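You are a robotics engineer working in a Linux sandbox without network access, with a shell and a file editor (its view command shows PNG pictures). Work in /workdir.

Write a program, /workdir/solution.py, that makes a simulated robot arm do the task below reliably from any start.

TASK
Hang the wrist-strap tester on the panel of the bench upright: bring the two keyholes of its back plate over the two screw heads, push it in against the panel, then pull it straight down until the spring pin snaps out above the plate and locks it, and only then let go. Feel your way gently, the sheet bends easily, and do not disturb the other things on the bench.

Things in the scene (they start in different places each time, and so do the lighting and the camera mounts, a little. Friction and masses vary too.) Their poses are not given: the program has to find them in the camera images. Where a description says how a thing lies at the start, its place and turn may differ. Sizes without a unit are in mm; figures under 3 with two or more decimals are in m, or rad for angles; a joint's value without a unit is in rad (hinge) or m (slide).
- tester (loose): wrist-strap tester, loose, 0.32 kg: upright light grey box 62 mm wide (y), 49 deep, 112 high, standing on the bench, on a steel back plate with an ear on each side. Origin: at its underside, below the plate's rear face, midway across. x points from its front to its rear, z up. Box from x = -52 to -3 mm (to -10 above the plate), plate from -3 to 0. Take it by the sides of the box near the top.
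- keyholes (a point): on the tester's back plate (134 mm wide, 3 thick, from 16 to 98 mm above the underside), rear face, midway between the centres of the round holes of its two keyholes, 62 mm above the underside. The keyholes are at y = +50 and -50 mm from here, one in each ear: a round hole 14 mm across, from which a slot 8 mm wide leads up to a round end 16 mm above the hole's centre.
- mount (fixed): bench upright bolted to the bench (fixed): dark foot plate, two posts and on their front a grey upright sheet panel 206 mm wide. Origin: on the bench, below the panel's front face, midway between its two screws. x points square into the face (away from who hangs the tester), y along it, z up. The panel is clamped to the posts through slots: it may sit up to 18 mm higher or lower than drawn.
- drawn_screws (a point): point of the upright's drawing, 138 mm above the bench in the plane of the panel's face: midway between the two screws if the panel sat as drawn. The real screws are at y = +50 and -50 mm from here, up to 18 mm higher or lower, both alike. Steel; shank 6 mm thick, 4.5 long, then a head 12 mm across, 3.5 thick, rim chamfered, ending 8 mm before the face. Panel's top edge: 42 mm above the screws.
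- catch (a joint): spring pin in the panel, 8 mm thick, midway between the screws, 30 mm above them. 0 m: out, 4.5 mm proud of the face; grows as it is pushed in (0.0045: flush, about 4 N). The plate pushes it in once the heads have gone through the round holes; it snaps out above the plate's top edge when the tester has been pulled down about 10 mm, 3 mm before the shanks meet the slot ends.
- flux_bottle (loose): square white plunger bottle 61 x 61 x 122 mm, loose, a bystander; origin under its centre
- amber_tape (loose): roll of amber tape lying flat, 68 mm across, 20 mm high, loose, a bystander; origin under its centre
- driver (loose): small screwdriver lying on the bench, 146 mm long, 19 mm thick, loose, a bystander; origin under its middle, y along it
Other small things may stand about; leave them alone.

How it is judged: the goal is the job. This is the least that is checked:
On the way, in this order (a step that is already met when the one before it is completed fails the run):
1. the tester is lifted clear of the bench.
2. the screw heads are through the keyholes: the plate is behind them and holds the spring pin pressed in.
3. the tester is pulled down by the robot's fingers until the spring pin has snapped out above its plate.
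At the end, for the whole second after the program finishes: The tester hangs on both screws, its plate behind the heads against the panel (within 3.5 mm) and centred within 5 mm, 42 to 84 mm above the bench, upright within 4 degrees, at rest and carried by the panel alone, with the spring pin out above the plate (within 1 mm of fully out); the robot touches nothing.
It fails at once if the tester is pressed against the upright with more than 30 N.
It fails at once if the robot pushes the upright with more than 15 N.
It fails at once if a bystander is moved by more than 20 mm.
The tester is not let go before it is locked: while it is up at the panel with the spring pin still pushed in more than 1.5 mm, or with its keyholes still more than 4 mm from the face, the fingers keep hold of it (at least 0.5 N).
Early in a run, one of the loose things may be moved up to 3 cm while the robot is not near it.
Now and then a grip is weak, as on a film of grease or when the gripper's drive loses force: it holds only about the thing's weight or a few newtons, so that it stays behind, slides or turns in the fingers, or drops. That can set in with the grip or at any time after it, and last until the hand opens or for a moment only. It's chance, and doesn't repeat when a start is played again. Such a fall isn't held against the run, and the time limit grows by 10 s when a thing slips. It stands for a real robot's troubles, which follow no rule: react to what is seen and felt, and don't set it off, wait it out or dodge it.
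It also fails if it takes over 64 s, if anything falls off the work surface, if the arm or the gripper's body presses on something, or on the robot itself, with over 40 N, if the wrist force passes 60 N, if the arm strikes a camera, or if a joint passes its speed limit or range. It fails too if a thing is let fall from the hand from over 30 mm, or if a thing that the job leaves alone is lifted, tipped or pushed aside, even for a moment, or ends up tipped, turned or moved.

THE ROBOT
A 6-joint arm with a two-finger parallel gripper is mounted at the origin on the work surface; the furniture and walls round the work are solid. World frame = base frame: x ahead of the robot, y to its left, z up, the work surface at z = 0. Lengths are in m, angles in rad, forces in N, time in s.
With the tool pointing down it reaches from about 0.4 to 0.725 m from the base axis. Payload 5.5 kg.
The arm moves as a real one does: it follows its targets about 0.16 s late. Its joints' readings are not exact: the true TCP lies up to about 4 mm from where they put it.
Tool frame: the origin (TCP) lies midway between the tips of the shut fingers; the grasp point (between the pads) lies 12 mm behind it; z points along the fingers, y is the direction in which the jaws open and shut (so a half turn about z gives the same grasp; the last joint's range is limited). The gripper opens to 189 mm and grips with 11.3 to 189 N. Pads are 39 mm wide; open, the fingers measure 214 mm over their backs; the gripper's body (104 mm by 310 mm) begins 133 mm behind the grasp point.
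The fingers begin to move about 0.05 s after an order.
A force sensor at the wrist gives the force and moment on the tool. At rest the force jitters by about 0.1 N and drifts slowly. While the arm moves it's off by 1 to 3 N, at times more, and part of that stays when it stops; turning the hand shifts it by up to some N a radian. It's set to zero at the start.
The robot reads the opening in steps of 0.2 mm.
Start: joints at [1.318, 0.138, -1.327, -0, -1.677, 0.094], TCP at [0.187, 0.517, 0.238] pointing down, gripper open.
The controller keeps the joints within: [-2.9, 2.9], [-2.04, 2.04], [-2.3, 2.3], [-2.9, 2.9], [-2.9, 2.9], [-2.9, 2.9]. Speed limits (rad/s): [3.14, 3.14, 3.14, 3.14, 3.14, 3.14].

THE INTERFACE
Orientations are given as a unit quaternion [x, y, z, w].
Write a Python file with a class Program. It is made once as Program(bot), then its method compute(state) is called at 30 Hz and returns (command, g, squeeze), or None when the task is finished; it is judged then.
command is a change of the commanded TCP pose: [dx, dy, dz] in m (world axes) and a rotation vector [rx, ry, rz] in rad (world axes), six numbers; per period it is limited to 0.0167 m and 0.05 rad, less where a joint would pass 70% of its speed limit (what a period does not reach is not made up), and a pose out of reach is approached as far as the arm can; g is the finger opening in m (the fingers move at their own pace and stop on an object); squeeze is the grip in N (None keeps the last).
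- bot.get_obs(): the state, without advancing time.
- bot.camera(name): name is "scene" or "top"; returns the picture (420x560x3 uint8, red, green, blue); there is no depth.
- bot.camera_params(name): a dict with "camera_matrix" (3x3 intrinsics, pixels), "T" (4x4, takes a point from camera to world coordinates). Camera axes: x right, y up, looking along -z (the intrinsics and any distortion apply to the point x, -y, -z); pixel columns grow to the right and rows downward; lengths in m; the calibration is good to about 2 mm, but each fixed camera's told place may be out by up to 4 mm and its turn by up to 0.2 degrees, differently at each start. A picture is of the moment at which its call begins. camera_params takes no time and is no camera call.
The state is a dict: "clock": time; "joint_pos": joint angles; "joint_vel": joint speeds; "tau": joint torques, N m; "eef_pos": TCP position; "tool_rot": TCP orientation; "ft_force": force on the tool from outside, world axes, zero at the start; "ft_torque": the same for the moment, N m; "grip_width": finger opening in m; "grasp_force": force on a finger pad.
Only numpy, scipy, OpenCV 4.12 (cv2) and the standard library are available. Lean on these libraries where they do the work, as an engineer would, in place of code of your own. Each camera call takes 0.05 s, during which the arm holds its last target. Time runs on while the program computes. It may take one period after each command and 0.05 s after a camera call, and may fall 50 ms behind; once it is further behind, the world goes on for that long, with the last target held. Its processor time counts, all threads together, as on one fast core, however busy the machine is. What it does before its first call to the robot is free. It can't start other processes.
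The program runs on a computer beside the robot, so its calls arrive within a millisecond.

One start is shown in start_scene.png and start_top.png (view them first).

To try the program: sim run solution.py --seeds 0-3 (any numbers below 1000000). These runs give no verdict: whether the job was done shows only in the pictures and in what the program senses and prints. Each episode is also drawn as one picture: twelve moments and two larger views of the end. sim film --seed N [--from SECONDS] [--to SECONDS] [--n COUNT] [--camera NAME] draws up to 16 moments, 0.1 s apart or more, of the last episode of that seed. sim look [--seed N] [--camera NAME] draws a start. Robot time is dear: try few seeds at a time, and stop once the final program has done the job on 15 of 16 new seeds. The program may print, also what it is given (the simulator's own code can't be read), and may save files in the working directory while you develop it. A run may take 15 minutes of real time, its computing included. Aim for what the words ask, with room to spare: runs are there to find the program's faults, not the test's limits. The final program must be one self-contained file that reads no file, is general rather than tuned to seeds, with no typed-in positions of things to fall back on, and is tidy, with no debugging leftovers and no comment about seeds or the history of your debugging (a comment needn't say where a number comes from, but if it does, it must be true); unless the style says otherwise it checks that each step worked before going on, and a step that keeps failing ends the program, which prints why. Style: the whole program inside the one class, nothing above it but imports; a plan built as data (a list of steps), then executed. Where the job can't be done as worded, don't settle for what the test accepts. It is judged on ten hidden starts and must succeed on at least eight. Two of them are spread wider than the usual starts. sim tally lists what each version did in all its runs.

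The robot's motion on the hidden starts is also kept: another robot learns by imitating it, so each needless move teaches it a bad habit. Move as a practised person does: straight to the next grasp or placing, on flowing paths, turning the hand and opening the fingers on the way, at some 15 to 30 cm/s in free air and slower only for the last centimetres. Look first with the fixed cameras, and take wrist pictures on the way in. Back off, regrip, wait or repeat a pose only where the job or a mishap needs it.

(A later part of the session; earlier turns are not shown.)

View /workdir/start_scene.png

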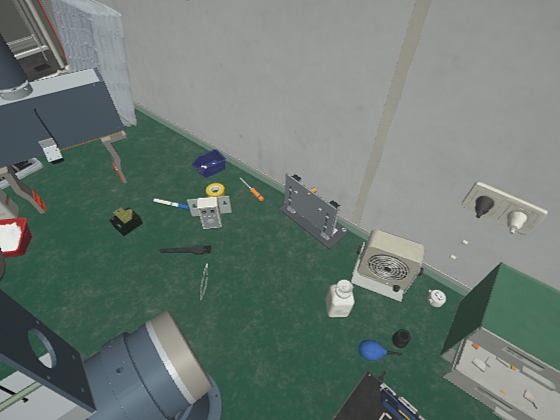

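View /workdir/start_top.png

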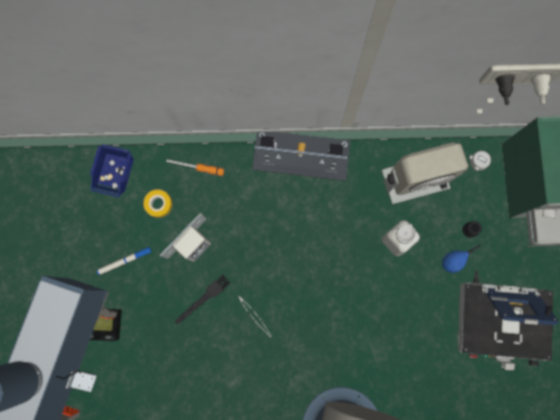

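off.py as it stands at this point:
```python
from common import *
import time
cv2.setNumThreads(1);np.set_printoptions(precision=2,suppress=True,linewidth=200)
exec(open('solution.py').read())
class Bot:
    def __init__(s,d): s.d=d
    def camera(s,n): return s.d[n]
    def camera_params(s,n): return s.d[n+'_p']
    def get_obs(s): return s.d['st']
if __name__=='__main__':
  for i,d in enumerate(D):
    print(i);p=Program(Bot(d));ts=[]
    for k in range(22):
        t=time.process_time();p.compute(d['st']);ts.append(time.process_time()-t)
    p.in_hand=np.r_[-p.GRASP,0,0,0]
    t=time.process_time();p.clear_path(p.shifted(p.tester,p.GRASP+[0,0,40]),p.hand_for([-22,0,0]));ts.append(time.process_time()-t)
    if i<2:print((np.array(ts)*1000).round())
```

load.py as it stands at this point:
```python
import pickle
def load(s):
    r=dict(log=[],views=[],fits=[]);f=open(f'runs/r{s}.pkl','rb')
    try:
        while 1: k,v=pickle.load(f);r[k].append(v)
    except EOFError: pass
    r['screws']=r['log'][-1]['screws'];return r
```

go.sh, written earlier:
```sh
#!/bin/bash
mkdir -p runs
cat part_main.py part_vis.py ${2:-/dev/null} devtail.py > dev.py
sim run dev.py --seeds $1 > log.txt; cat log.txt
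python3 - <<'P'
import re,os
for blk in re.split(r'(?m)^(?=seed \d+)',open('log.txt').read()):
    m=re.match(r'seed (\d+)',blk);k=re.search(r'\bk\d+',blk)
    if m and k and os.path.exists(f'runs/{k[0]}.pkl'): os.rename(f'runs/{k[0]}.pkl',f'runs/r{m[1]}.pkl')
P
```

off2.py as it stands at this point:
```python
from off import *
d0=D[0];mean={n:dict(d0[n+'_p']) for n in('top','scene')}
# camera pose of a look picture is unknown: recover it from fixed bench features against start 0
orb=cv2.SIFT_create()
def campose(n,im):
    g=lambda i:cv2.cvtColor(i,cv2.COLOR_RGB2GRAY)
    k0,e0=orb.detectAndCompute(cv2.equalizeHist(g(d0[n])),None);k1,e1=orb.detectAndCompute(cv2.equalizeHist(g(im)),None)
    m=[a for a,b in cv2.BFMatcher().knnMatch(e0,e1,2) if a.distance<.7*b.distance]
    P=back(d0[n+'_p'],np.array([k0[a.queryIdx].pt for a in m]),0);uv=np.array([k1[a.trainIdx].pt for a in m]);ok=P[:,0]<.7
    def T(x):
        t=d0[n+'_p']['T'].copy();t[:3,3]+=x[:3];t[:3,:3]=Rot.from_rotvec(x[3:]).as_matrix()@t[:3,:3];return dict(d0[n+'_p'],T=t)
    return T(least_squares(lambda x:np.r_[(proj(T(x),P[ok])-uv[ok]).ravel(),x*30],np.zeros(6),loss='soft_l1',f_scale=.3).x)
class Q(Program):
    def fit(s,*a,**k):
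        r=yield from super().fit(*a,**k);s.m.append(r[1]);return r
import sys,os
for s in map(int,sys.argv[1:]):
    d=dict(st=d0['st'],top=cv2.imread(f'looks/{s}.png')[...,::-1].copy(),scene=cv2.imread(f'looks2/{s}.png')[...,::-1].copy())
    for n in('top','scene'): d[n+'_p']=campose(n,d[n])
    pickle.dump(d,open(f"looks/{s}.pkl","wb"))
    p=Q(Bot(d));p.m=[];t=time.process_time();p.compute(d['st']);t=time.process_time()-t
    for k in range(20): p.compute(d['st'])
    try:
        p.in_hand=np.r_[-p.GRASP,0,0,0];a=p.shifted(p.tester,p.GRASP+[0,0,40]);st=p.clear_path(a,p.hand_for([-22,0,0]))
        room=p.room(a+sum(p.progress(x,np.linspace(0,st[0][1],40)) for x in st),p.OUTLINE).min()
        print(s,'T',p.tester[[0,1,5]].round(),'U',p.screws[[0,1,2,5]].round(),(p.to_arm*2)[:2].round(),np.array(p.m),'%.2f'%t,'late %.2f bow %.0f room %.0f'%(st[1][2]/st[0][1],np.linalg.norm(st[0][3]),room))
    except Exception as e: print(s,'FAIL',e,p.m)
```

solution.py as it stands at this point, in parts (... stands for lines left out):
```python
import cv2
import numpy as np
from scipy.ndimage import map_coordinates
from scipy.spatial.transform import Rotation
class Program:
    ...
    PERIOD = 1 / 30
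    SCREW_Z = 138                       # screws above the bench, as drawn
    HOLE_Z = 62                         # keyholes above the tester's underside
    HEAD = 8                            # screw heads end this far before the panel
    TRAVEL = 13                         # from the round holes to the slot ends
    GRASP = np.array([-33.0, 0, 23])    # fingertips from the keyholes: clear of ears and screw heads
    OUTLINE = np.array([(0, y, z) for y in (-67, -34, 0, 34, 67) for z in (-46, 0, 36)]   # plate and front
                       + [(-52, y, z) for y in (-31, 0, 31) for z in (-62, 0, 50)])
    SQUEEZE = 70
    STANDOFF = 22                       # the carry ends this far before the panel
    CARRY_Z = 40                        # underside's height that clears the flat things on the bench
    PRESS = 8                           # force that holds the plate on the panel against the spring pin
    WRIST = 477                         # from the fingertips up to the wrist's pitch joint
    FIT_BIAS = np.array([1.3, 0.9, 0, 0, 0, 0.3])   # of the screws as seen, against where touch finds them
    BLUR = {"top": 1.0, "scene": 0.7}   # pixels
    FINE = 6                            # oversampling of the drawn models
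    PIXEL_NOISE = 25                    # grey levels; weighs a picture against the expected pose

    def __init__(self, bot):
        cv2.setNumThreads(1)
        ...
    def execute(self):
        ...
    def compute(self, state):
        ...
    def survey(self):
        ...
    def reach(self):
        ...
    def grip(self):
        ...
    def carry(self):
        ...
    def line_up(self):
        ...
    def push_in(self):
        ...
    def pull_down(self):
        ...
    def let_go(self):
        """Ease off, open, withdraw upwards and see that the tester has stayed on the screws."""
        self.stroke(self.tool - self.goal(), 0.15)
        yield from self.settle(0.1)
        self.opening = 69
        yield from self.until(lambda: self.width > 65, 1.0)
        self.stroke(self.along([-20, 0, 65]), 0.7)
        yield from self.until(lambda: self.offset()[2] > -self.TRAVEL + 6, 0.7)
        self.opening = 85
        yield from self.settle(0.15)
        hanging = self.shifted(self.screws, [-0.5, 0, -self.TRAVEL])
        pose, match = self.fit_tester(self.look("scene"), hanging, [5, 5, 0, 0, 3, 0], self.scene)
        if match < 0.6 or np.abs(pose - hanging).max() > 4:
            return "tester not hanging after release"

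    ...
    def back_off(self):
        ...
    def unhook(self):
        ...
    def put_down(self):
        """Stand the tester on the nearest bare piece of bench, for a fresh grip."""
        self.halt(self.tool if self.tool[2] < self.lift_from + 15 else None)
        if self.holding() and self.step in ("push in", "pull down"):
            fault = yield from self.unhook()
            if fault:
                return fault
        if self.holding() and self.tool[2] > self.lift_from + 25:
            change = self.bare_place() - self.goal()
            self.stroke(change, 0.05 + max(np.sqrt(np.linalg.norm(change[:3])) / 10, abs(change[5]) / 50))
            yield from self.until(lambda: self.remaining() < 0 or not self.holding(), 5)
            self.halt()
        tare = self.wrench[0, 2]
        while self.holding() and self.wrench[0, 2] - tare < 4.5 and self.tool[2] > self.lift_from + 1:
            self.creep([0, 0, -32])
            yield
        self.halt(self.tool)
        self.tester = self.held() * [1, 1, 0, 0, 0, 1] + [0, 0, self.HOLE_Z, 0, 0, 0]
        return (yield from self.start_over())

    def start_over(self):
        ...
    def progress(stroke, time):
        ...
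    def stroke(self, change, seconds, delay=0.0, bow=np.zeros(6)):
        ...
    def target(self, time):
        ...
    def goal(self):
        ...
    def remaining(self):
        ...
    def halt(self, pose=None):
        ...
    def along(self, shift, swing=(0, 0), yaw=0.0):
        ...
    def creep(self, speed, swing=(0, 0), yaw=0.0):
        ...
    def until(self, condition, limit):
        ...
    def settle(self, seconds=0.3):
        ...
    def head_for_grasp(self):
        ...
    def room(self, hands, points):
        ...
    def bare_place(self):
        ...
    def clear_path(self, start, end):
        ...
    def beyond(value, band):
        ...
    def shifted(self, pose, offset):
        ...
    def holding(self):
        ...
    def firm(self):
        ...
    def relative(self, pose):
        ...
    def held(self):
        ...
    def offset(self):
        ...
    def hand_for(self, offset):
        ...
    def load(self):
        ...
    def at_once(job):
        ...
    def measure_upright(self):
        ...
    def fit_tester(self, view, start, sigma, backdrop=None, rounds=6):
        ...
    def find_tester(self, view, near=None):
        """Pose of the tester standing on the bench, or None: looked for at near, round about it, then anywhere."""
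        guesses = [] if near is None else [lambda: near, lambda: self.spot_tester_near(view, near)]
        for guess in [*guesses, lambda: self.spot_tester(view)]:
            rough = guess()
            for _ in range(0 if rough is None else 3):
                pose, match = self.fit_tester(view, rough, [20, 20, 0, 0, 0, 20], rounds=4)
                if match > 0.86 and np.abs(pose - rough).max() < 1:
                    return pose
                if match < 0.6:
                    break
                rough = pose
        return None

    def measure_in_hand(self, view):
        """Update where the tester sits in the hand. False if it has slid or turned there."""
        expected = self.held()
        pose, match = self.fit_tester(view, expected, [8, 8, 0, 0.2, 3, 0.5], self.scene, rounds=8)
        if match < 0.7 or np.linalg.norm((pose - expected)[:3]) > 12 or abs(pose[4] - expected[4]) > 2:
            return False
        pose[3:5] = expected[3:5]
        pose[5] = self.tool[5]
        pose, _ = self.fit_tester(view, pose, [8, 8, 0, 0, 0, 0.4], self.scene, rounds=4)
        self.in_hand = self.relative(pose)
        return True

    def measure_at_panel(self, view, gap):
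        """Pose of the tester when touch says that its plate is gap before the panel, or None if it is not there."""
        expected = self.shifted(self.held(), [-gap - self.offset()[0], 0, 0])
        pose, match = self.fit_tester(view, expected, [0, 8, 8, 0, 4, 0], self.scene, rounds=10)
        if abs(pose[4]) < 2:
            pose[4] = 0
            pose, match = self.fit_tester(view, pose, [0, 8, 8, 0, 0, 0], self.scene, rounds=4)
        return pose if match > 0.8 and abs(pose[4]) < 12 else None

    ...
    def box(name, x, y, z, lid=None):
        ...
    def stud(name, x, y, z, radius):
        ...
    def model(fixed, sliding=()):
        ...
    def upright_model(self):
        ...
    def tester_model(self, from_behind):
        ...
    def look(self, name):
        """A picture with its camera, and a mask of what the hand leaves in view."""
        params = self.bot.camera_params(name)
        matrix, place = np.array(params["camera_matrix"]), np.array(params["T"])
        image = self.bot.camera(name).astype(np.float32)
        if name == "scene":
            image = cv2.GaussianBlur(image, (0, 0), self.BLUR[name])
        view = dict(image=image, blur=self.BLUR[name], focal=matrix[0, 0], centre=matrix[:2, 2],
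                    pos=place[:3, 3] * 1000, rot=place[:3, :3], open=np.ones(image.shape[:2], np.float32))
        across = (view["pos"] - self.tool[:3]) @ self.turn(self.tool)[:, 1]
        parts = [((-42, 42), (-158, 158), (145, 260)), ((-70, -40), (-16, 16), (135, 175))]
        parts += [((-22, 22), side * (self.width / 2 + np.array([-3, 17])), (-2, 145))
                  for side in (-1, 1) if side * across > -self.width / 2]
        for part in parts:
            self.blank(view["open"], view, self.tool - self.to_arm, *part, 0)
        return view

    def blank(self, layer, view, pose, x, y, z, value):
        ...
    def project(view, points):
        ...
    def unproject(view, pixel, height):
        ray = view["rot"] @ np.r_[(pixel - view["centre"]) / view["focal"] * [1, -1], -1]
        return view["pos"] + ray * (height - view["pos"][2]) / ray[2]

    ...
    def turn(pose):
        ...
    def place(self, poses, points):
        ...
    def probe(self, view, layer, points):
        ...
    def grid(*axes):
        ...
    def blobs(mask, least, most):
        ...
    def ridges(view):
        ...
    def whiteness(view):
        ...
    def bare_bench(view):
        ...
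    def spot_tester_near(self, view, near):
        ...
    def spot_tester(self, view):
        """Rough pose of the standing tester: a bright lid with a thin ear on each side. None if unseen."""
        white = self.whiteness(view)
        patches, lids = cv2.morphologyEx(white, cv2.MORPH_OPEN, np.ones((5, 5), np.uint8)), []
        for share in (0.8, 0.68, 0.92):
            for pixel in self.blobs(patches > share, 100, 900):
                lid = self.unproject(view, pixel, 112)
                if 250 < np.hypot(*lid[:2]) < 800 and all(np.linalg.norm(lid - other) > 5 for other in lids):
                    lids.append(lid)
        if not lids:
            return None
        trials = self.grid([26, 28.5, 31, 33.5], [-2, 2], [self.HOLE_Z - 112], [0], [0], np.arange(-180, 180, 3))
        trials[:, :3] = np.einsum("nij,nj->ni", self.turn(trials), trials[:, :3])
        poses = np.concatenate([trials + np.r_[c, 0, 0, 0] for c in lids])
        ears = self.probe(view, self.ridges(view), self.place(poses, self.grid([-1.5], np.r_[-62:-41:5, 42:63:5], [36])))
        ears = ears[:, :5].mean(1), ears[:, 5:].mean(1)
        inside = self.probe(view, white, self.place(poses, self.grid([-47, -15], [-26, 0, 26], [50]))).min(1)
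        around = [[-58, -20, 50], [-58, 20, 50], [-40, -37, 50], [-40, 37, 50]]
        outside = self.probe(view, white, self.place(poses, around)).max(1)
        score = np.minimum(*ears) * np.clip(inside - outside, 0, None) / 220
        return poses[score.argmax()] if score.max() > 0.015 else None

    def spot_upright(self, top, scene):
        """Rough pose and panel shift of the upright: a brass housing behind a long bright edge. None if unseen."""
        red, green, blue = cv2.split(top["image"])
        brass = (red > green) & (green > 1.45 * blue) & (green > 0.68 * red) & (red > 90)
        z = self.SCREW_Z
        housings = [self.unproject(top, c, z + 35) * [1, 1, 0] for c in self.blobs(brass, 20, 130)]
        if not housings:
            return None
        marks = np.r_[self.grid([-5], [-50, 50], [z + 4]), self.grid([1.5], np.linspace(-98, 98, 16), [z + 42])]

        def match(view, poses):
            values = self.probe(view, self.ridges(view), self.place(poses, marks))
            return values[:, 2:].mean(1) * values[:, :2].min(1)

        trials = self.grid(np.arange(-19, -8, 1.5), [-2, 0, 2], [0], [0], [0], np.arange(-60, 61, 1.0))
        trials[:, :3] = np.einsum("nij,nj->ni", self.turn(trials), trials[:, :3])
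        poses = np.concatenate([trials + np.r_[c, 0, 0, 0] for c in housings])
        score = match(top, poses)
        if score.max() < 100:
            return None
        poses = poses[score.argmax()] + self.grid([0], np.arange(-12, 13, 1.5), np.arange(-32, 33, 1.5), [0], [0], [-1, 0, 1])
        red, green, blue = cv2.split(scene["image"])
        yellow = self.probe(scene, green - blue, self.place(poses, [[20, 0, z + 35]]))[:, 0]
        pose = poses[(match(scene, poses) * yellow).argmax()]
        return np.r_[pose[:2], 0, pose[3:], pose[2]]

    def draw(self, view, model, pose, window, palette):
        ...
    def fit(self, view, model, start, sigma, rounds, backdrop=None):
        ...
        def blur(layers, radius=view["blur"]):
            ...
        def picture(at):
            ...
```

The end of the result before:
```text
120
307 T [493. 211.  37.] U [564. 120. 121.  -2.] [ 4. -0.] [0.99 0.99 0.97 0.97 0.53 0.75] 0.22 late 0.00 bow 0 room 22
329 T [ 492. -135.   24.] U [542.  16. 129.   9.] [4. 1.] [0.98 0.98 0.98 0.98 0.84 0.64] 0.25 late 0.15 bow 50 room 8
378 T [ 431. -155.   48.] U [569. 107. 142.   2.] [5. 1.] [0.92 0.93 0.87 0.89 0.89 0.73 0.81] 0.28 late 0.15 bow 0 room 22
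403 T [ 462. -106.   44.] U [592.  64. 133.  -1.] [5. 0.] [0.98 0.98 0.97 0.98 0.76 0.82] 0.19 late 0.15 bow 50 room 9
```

```bash
cd /workdir; python3 - <<'E'
s=open('solution.py').read()
def sub(a,b):
    global s
    assert s.count(a)==1,a; s=s.replace(a,b)
sub("match > 0.86 and","match > 0.8 and")
sub("            self.creep([0, 0, -32])\n","            self.creep([0, 0, -35 if self.tool[2] > self.lift_from + 28 else -15])\n")
i=s.index('        across = (view["pos"]');j=s.index("        return view\n")
s=s[:i]+'''        hand = self.tool - self.to_arm
        near = 1 if (view["pos"] - hand[:3]) @ self.turn(hand)[:, 1] > 0 else -1
        finger = self.width / 2 + np.array([-3, 17])
        parts = [((-22, 22), -near * finger, (-2, 145), 0),             # the far finger, but not
                 ((-24, 30), (-37, 37), (-85, 32), 1),                  # where the case is before it
                 ((-22, 22), near * finger, (-2, 145), 0),
                 ((-42, 42), (-158, 158), (145, 260), 0),               # the gripper's body
                 ((-70, -40), (-16, 16), (135, 175), 0)]                # and the bracket on it
        for part in parts:
            self.blank(view["open"], view, hand, *part)
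'''+s[j:]
open('solution.py','w').write(s)
E
cat > off4.py <<'E'
from off import *
from load import load
class B:
    def camera(s,n): return s.v['image']
    def camera_params(s,n):
        T=np.eye(4);T[:3,:3]=s.v['rot'];T[:3,3]=s.v['pos']/1000;return dict(T=T,camera_matrix=np.array([[s.v['focal'],0,s.v['centre'][0]],[0,0,s.v['centre'][1]],[0,0,1]]))
p=Program(B())
for s in (2,5,6,7,8,9,10,11,108,115,116,123,129,141,203,205):
    r=load(s);V=r['views']
    for v in V: v['image']=v['image'].astype(np.float32);v['open']=v['open'].astype(np.float32)
    v=[v for v in V if v['step']=='carry' and v['width']<65][-1];p.bot.v=v;p.tool=v['tool'];p.width=v['width'];p.to_arm=v['to_arm']
    o=[]
    for w in(v,dict(v,open=p.look('scene')['open'])):
        a,m=p.fit_tester(w,v['held'],[8,8,0,.2,3,.5],V[1],8);pit=a[4]-v['held'][4];a[3:5]=v['held'][3:5];a[5]=p.tool[5]
        b,_=p.fit_tester(w,a,[8,8,0,0,0,.4],V[1],4);o.append((b,m,pit))
    print(s,(o[1][0]-o[0][0])[[0,1,5]],'match %.2f %.2f pitch %.2f %.2f'%(o[0][1],o[1][1],o[0][2],o[1][2]))
E
cat > off5.py <<'E'
from off import *
import sys,re
src=open('solution.py').read().replace("        return poses[score.argmax()] if score.max() > 0.015","        self.a=np.sort(score.reshape(len(lids),-1).max(1))[::-1]\n        return poses[score.argmax()] if score.max() > 0.015").replace("        if score.max() < 100:","        self.b=np.r_[np.sort(score.reshape(len(housings),-1).max(1))[::-1],0][:2]\n        if score.max() < 100:")
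exec(src);rng=np.random.default_rng(0)
for s in sys.argv[1:]:
    d=pickle.load(open(f'looks/{s}.pkl','rb'));p=Program(Bot(d));p.compute(d['st']);a=p.a[0];o=''
    for k in range(4):
        an=rng.uniform(0,6.3);q=p.find_tester(p.scene,p.tester+np.r_[rng.uniform(8,30)*np.array([np.cos(an),np.sin(an)]),0,0,0,rng.uniform(-5,5)])
        o+='-' if q is None else 'o' if np.abs(q-p.tester).max()<2 else 'X(%.0f)'%np.abs(q-p.tester).max()
    if a<.04 or p.b[0]<800 or p.b[1]>.2*p.b[0] or o!='oooo': print(s,'%.3f'%a,p.b,o)
E
export OPENBLAS_NUM_THREADS=1; python3 off4.py;  seq 300 419 | xargs -P4 -n30 python3 off5.py
```

```text
2 [0.08 0.2  0.12] match 0.94 0.98 pitch -0.40 -0.50
5 [-0.04 -0.03 -0.05] match 0.94 0.97 pitch -0.95 -0.92
6 [-0.03  0.17  0.17] match 0.97 0.99 pitch -0.37 -0.27
7 [0.08 0.33 0.23] match 0.95 0.97 pitch -0.95 -0.96
8 [ 0.01 -0.   -0.  ] match 0.94 0.96 pitch -0.73 -0.73
9 [-0.    0.16  0.21] match 0.95 0.98 pitch -0.33 -0.27
10 [0.09 0.16 0.17] match 0.93 0.97 pitch -0.37 -0.48
11 [-0.04  0.21  0.17] match 0.93 0.95 pitch 0.19 0.25
108 [ 0.03 -0.01  0.  ] match 0.95 0.95 pitch -0.18 -0.22
115 [0.15 0.13 0.03] match 0.95 0.97 pitch -0.76 -0.68
116 [0.   0.05 0.01] match 0.97 0.98 pitch -0.41 -0.45
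123 [ 0.   -0.08 -0.02] match 0.96 0.97 pitch 0.53 0.37
129 [-0.03  0.07  0.06] match 0.98 0.98 pitch -0.16 -0.05
141 [-0.13  0.09  0.  ] match 0.93 0.95 pitch 0.37 0.58
203 [-0.04  0.02  0.05] match 0.91 0.95 pitch -0.53 -0.55
205 [-0.08 -0.01 -0.  ] match 0.67 0.81 pitch -0.38 -0.38
419 0.038 [1055.39    2.24] oooo
343 0.081 [750.61   2.4 ] oooo
345 0.025 [792.51   0.  ] oooo
358 0.037 [1140.83    9.61] oooo
359 0.079 [288.72  13.31] oooo
310 0.031 [1651.43    2.06] oooo
316 0.030 [379.47  54.32] oooo
367 0.089 [469.3   13.48] oooo
378 0.039 [1544.9     9.17] oooo
379 0.034 [1810.11    0.  ] oooo
384 0.027 [1146.82    0.  ] oooo
```

```bash
cd /workdir; python3 - <<'E'
s=open('solution.py').read()
def sub(a,b):
    global s
    assert s.count(a)==1,a; s=s.replace(a,b)
sub("score.max() > 0.015","score.max() > 0.005");sub("score.max() < 100","score.max() < 50")
sub("[1.3, 0.9, 0, 0, 0, 0.3]","[1.3, 0.8, 0, 0, 0, 0.2]")
sub("if match < 0.7 or np.linalg","if match < 0.5 or np.linalg");sub("match > 0.8 and abs(pose[4]) < 12","match > 0.5 and abs(pose[4]) < 12");sub("if match < 0.6 or np.abs(pose - hanging)","if match < 0.5 or np.abs(pose - hanging)")
open('solution.py','w').write(s)
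E
cat devprobe.py > d3.py; cat >> d3.py <<'E'
_B2 = Program
class Program(_B2):
    def fit_tester(s,view,start,sigma,*a,**k):
        r=_B2.fit_tester(s,view,start,sigma,*a,**k)
        if sigma[4]: print('   fit %.2f'%s.clock,s.step,(r[0]-start),round(float(r[1]),2))
        return r
E
./go.sh 205,316,359,367,378 d3.py | grep -v 'drawn\|printed\|  k'
```

```text
seed 205: ran (14.14 s, 0.16 s of it while the program computed)
  peaks (forces smoothed over 0.04 s; joint_speed as a share of its limit): {'wrist_N': 15.49, 'joint_speed': 0.27}
    4.0 s, step 'carry': grip failed; going back to 'reach'.
       fit 6.28 carry [ 0.6   3.05  0.   -0.03 -0.06 -0.08] 0.93
       fit 6.89 carry [ 1.47  0.24  0.01 -0.02 -0.07  0.57] 0.79
       GT pushed None [-0.79  0.04  0.19] [-8.49  0.66  1.4 ]
       fit 11.54 pull down [ 0.01  0.58 -1.07  0.   -0.02  0.  ] 0.78
       GT slot end [ -0.82   0.58 -13.29] yaw 0.1436184867452832 [-8.89 -4.09  9.12]
       fit 12.76 let go [-1.42  0.28  0.    0.   -0.89  0.  ] 0.96
    The tester hangs locked after 12.8 s.
seed 316: ran (14.56 s, 0.11 s of it while the program computed)
  peaks (forces smoothed over 0.04 s; joint_speed as a share of its limit): {'wrist_N': 15.04, 'joint_speed': 0.2}
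       fit 4.78 carry [-0.06  2.39 -0.    0.02 -0.72  0.53] 0.88
       fit 5.39 carry [ 0.6  -1.4  -0.    0.08 -0.3  -0.27] 0.87
       GT pushed keyholes missed the screws [-9.86 -0.44  0.06] [-8.89  1.29  1.35]
    7.1 s, step 'push in': keyholes missed the screws; going back to 'line up'.
       fit 7.08 push in [ 0.24  2.1  -3.1   0.   -0.29  0.  ] 0.86
       GT pushed None [-0.63  0.02  0.23] [-7.89 -0.96  1.34]
       fit 11.96 pull down [-0.   -0.03  0.05  0.   -0.04  0.  ] 0.86
       GT slot end [ -0.11   0.85 -13.11] yaw -0.5129261234598914 [-10.14  -0.1   10.35]
       fit 13.18 let go [ 0.07  1.82  0.    0.   -1.5   0.  ] 0.97
    The tester hangs locked after 13.2 s.
seed 359: ran (14.96 s, 0.16 s of it while the program computed)
  peaks (forces smoothed over 0.04 s; joint_speed as a share of its limit): {'wrist_N': 14.59, 'joint_speed': 0.25}
       fit 6.56 carry [-2.34  4.25 -0.01 -0.05 -0.    0.49] 0.87
       fit 7.17 carry [-1.04 -0.48 -0.   -0.1   0.05 -0.21] 0.82
       GT pushed None [0.31 0.16 0.15] [-8.78  0.79  1.64]
       fit 12.36 pull down [-0.03 -0.33  0.36  0.   -0.01  0.  ] 0.78
       GT slot end [  0.49  -0.04 -13.39] yaw -0.2334466145579448 [-10.31  -0.08   9.25]
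       fit 13.57 let go [-0.26  0.23  0.    0.   -1.1   0.  ] 0.95
    The tester hangs locked after 13.6 s.
seed 367: ran (14.19 s, 0.19 s of it while the program computed)
  peaks (forces smoothed over 0.04 s; joint_speed as a share of its limit): {'wrist_N': 14.71, 'joint_speed': 0.29}
       fit 5.96 carry [-1.73  1.01 -0.01 -0.01 -0.49  0.58] 0.89
       fit 6.58 carry [ 1.06  1.68  0.    0.03 -0.34 -0.36] 0.87
       GT pushed None [-0.21  0.25  0.19] [-8.32  0.42  1.89]
       fit 11.59 pull down [ 0.04  0.26  0.64  0.   -0.91  0.  ] 0.87
       GT slot end [ -0.2    0.14 -13.25] yaw 0.15044769434894256 [-9.82  0.42  8.48]
       fit 12.81 let go [-0.19  0.78  0.    0.   -1.64  0.  ] 0.98
    The tester hangs locked after 12.8 s.
seed 378: ran (15.27 s, 0.14 s of it while the program computed)
  peaks (forces smoothed over 0.04 s; joint_speed as a share of its limit): {'wrist_N': 14.24, 'joint_speed': 0.4}
       fit 6.84 carry [-2.73 -0.31 -0.01 -0.03  0.02  0.35] 0.96
       fit 7.46 carry [-0.08  0.28  0.    0.09 -0.08 -0.06] 0.94
       GT pushed None [ 0.11 -0.22  0.27] [-8.18  1.05  1.52]
       fit 12.68 pull down [-0.01  0.15  0.25  0.   -0.17  0.  ] 0.94
       GT slot end [  0.04  -0.33 -12.63] yaw 0.016186451044857275 [-10.27   0.62  10.22]
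       fit 13.89 let go [-0.07  0.61  0.    0.   -1.17  0.  ] 0.99
    The tester hangs locked after 13.9 s.
5 run
```

```bash
cd /workdir; awk 'length>125{print FILENAME":"NR": "length}' solution.py; grep -n 'dbg\|seed\|print(' solution.py; sim run solution.py --seeds 500-515 | grep -v printed
```

```text
solution.py:320: 127
solution.py:480: 126
solution.py:736: 126
74:                    print(f"Giving up at {self.clock:.1f} s in step '{self.step}': {fault}.")
76:                print(f"{self.clock:.1f} s, step '{self.step}': {fault}; going back to '{resume}'.")
79:        print(f"The tester hangs locked after {self.clock:.1f} s.")
seed 500: ran (13.82 s, 0.09 s of it while the program computed)
  peaks (forces smoothed over 0.04 s; joint_speed as a share of its limit): {'wrist_N': 15.01, 'joint_speed': 0.23}
    The tester hangs locked after 12.4 s.
seed 501: ran (13.8 s, 0.13 s of it while the program computed)
  peaks (forces smoothed over 0.04 s; joint_speed as a share of its limit): {'wrist_N': 14.34, 'joint_speed': 0.21}
    The tester hangs locked after 12.4 s.
seed 502: ran (14.57 s, 0.07 s of it while the program computed)
  peaks (forces smoothed over 0.04 s; joint_speed as a share of its limit): {'wrist_N': 15.1, 'joint_speed': 0.31}
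    The tester hangs locked after 13.2 s.
seed 503: ran (15.18 s, 0.05 s of it while the program computed)
  peaks (forces smoothed over 0.04 s; joint_speed as a share of its limit): {'wrist_N': 15.21, 'joint_speed': 0.24}
    The tester hangs locked after 13.8 s.
seed 504: ran (14.96 s, 0.19 s of it while the program computed)
  peaks (forces smoothed over 0.04 s; joint_speed as a share of its limit): {'wrist_N': 13.88, 'joint_speed': 0.23}
    The tester hangs locked after 13.6 s.
seed 505: ran (20.67 s, 0.16 s of it while the program computed)
  peaks (forces smoothed over 0.04 s; joint_speed as a share of its limit): {'wrist_N': 14.43, 'joint_speed': 0.37}
    5.5 s, step 'carry': grip failed; going back to 'reach'.
    6.9 s, step 'carry': grip failed; going back to 'reach'.
    8.4 s, step 'carry': grip failed; going back to 'reach'.
    The tester hangs locked after 19.3 s.
seed 506: ran (15.23 s, 0.08 s of it while the program computed)
  peaks (forces smoothed over 0.04 s; joint_speed as a share of its limit): {'wrist_N': 13.39, 'joint_speed': 0.21}
    3.2 s, step 'carry': grip failed; going back to 'reach'.
    The tester hangs locked after 13.8 s.
seed 507: ran (12.87 s, 0.11 s of it while the program computed)
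  peaks (forces smoothed over 0.04 s; joint_speed as a share of its limit): {'wrist_N': 14.0, 'joint_speed': 0.19}
    The tester hangs locked after 11.5 s.
seed 508: ran (14.21 s, 0.07 s of it while the program computed)
  peaks (forces smoothed over 0.04 s; joint_speed as a share of its limit): {'wrist_N': 14.82, 'joint_speed': 0.22}
    The tester hangs locked after 12.8 s.
seed 509: ran (15.06 s, 0.09 s of it while the program computed)
  peaks (forces smoothed over 0.04 s; joint_speed as a share of its limit): {'wrist_N': 15.45, 'joint_speed': 0.23}
    The tester hangs locked after 13.7 s.
seed 510: ran (16.37 s, 0.12 s of it while the program computed)
  peaks (forces smoothed over 0.04 s; joint_speed as a share of its limit): {'wrist_N': 15.26, 'joint_speed': 0.2}
    8.3 s, step 'push in': keyholes missed the screws; going back to 'line up'.
    The tester hangs locked after 15.0 s.
seed 511: ran (12.89 s, 0.19 s of it while the program computed)
  peaks (forces smoothed over 0.04 s; joint_speed as a share of its limit): {'wrist_N': 14.54, 'joint_speed': 0.2}
    The tester hangs locked after 11.5 s.
seed 512: ran (13.43 s, 0.1 s of it while the program computed)
  peaks (forces smoothed over 0.04 s; joint_speed as a share of its limit): {'wrist_N': 15.38, 'joint_speed': 0.2}
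    The tester hangs locked after 12.1 s.
seed 513: ran (15.97 s, 0.19 s of it while the program computed)
  peaks (forces smoothed over 0.04 s; joint_speed as a share of its limit): {'wrist_N': 14.98, 'joint_speed': 0.24}
    8.0 s, step 'push in': keyholes missed the screws; going back to 'line up'.
    The tester hangs locked after 14.6 s.
seed 514: ran (13.63 s, 0.07 s of it while the program computed)
  peaks (forces smoothed over 0.04 s; joint_speed as a share of its limit): {'wrist_N': 15.15, 'joint_speed': 0.21}
    The tester hangs locked after 12.2 s.
seed 515: ran (17.21 s, 0.09 s of it while the program computed)
  peaks (forces smoothed over 0.04 s; joint_speed as a share of its limit): {'wrist_N': 14.73, 'joint_speed': 0.37}
    5.2 s, step 'carry': grip failed; going back to 'reach'.
    The tester hangs locked after 15.8 s.
seed 500 drawn, picture: /workdir/pics/film_77_500.png
seed 501 drawn, picture: /workdir/pics/film_77_501.png
seed 502 drawn, picture: /workdir/pics/film_77_502.png
seed 503 drawn, picture: /workdir/pics/film_77_503.png
seed 504 drawn, picture: /workdir/pics/film_77_504.png
seed 505 drawn, picture: /workdir/pics/film_77_505.png
seed 506 drawn, picture: /workdir/pics/film_77_506.png
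seed 507 drawn, picture: /workdir/pics/film_77_507.png
seed 508 drawn, picture: /workdir/pics/film_77_508.png
seed 509 drawn, picture: /workdir/pics/film_77_509.png
seed 510 drawn, picture: /workdir/pics/film_77_510.png
seed 511 drawn, picture: /workdir/pics/film_77_511.png
seed 512 drawn, picture: /workdir/pics/film_77_512.png
seed 513 drawn, picture: /workdir/pics/film_77_513.png
seed 514 drawn, picture: /workdir/pics/film_77_514.png
seed 515 drawn, picture: /workdir/pics/film_77_515.png
16 run
```

```bash
cd /workdir; python3 - <<'E'
import cv2,numpy as np
I=[]
for s in range(500,516):
    im=cv2.resize(cv2.imread(f'pics/film_77_{s}.png')[835:975,850:1010],None,fx=3,fy=3,interpolation=cv2.INTER_CUBIC);cv2.putText(im,str(s),(5,25),0,.8,(0,255,255),2);I.append(im)
cv2.imwrite('z.png',np.vstack([np.hstack(I[i:i+4]) for i in range(0,16,4)]))
E
sim tally | tail -8
```

View /workdir/z.png

```text
version 6, dev.py: 4 runs, on seeds 2,5-7; peak wrist force 52 N, highest fall 0 mm, largest shift of a thing to be left alone 0 mm
version 7, dev.py: 6 runs, on seeds 6-11; peak wrist force 15 N, highest fall 0 mm, largest shift of a thing to be left alone 0 mm
version 8, dev.py: 2 runs, on seeds 12,15; peak wrist force 22 N, highest fall 1 mm, largest shift of a thing to be left alone 0 mm
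version 9, dev.py: 6 runs, on seeds 108,115-116,123,129,141; peak wrist force 19 N, highest fall 0 mm, largest shift of a thing to be left alone 0 mm
version 10, solution.py: 8 runs, on seeds 200-207; peak wrist force 49 N, highest fall 0 mm, largest shift of a thing to be left alone 0 mm
version 11, dev.py: 2 runs, on seeds 203,205; peak wrist force 28 N, highest fall 0 mm, largest shift of a thing to be left alone 0 mm
version 12, dev.py: 5 runs, on seeds 205,316,359,367,378; peak wrist force 16 N, highest fall 0 mm, largest shift of a thing to be left alone 0 mm
version 13, solution.py as it stands: 16 runs, on seeds 500-515; peak wrist force 15 N, highest fall 0 mm, largest shift of a thing to be left alone 0 mm
```

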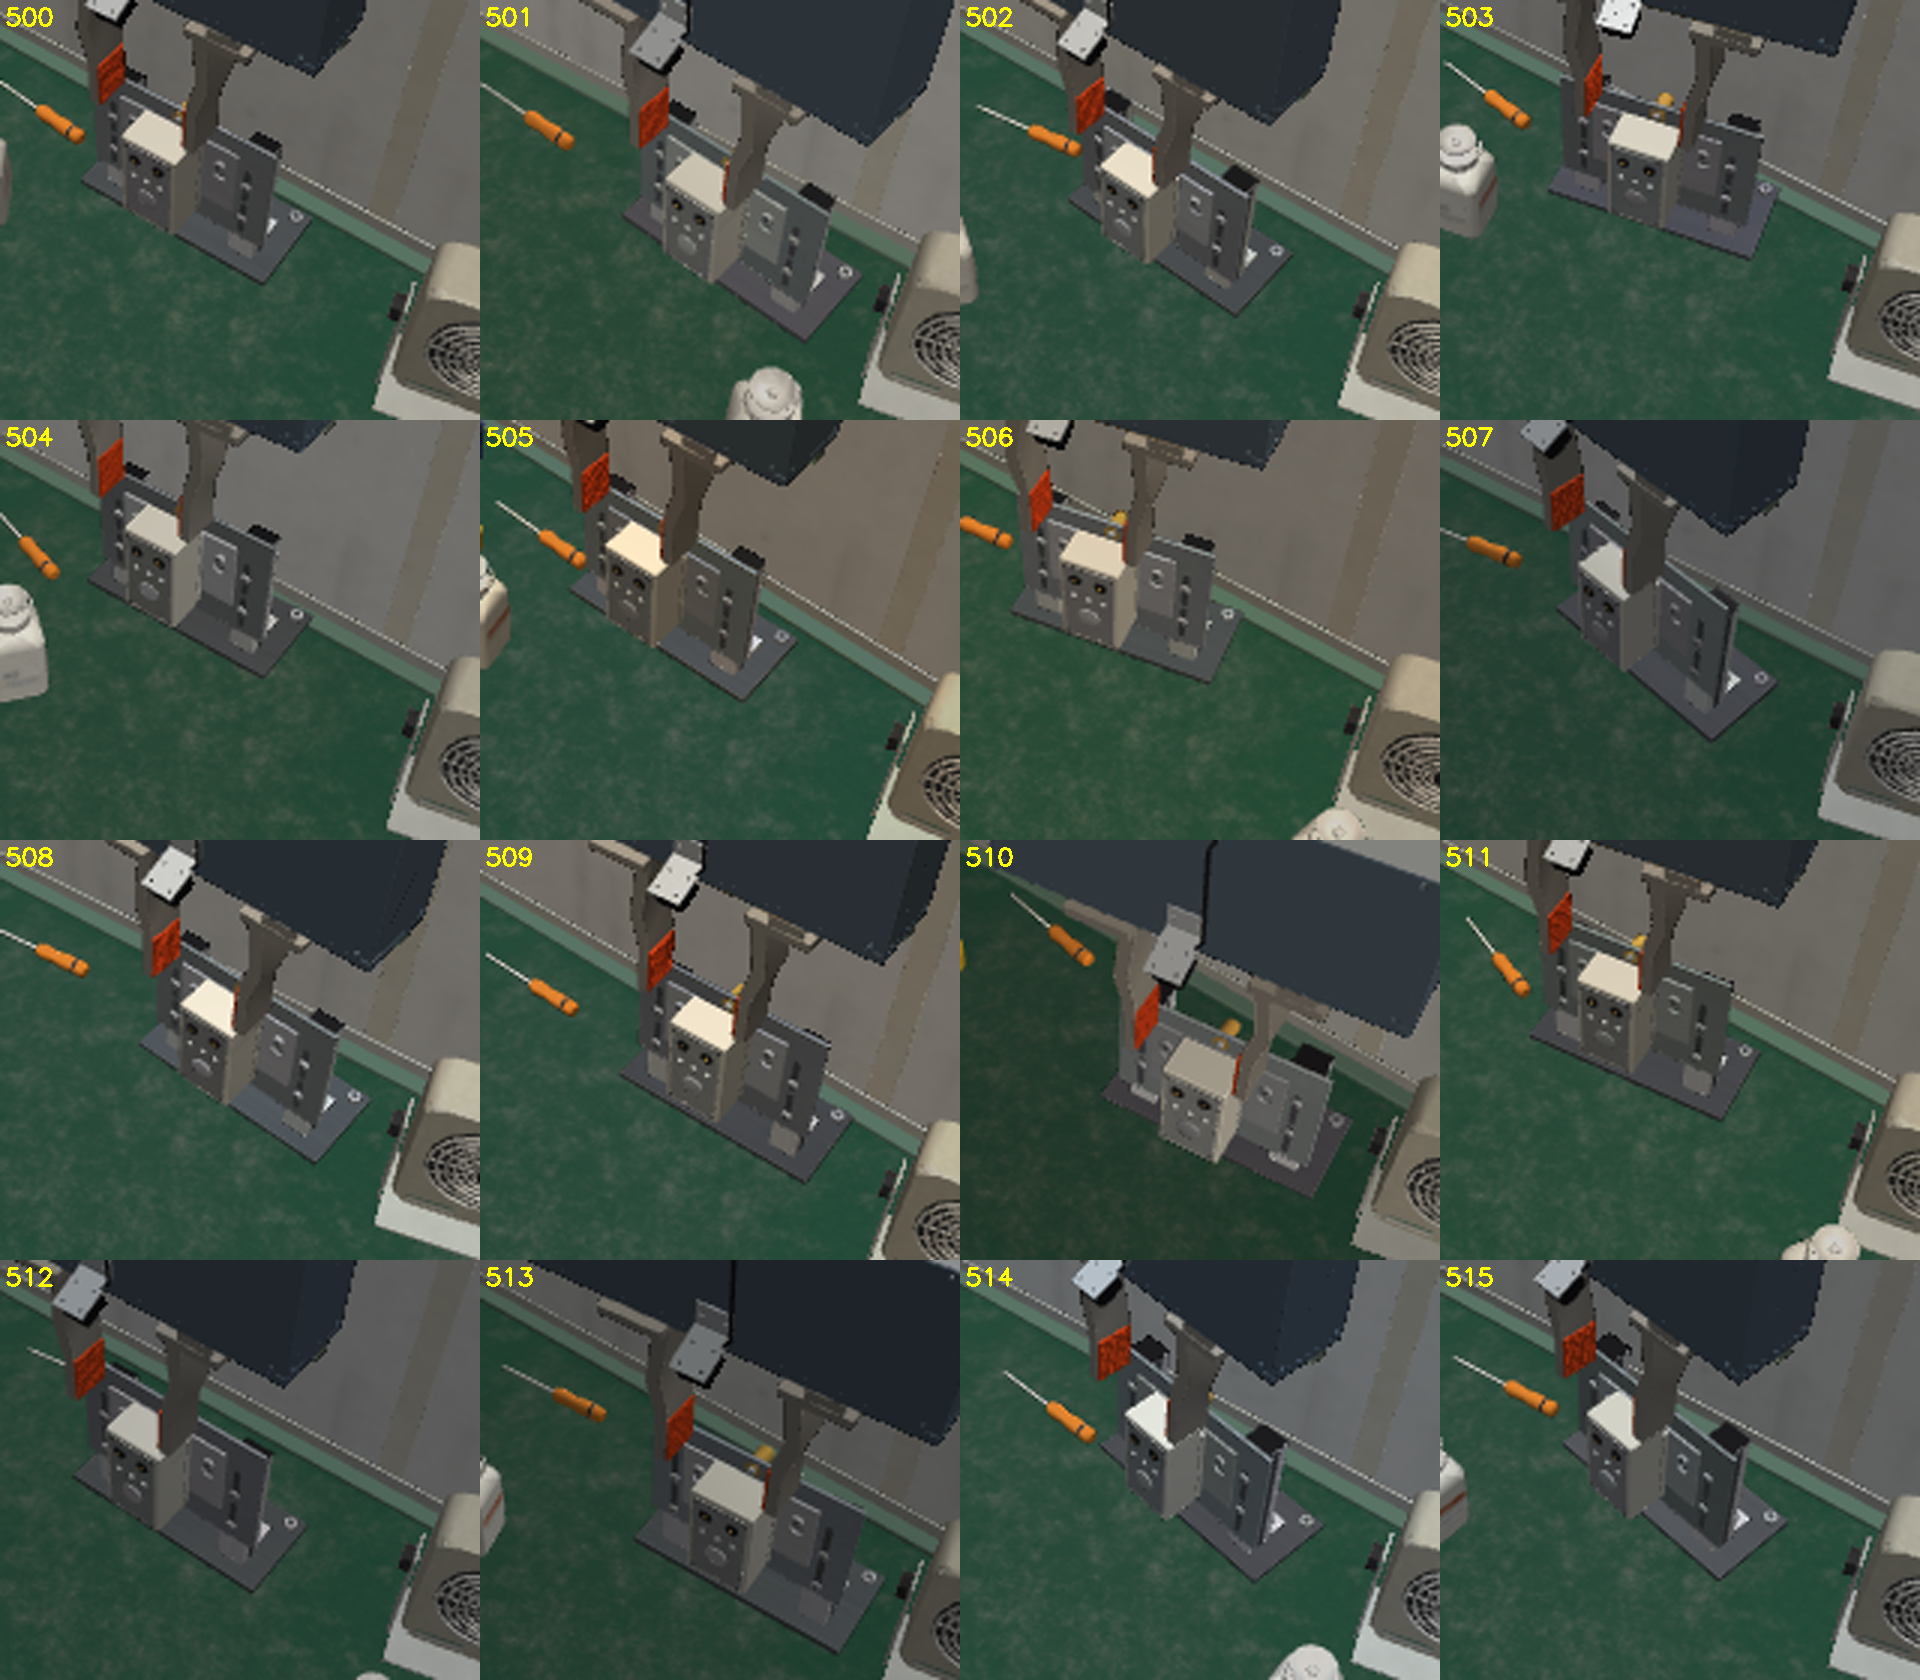

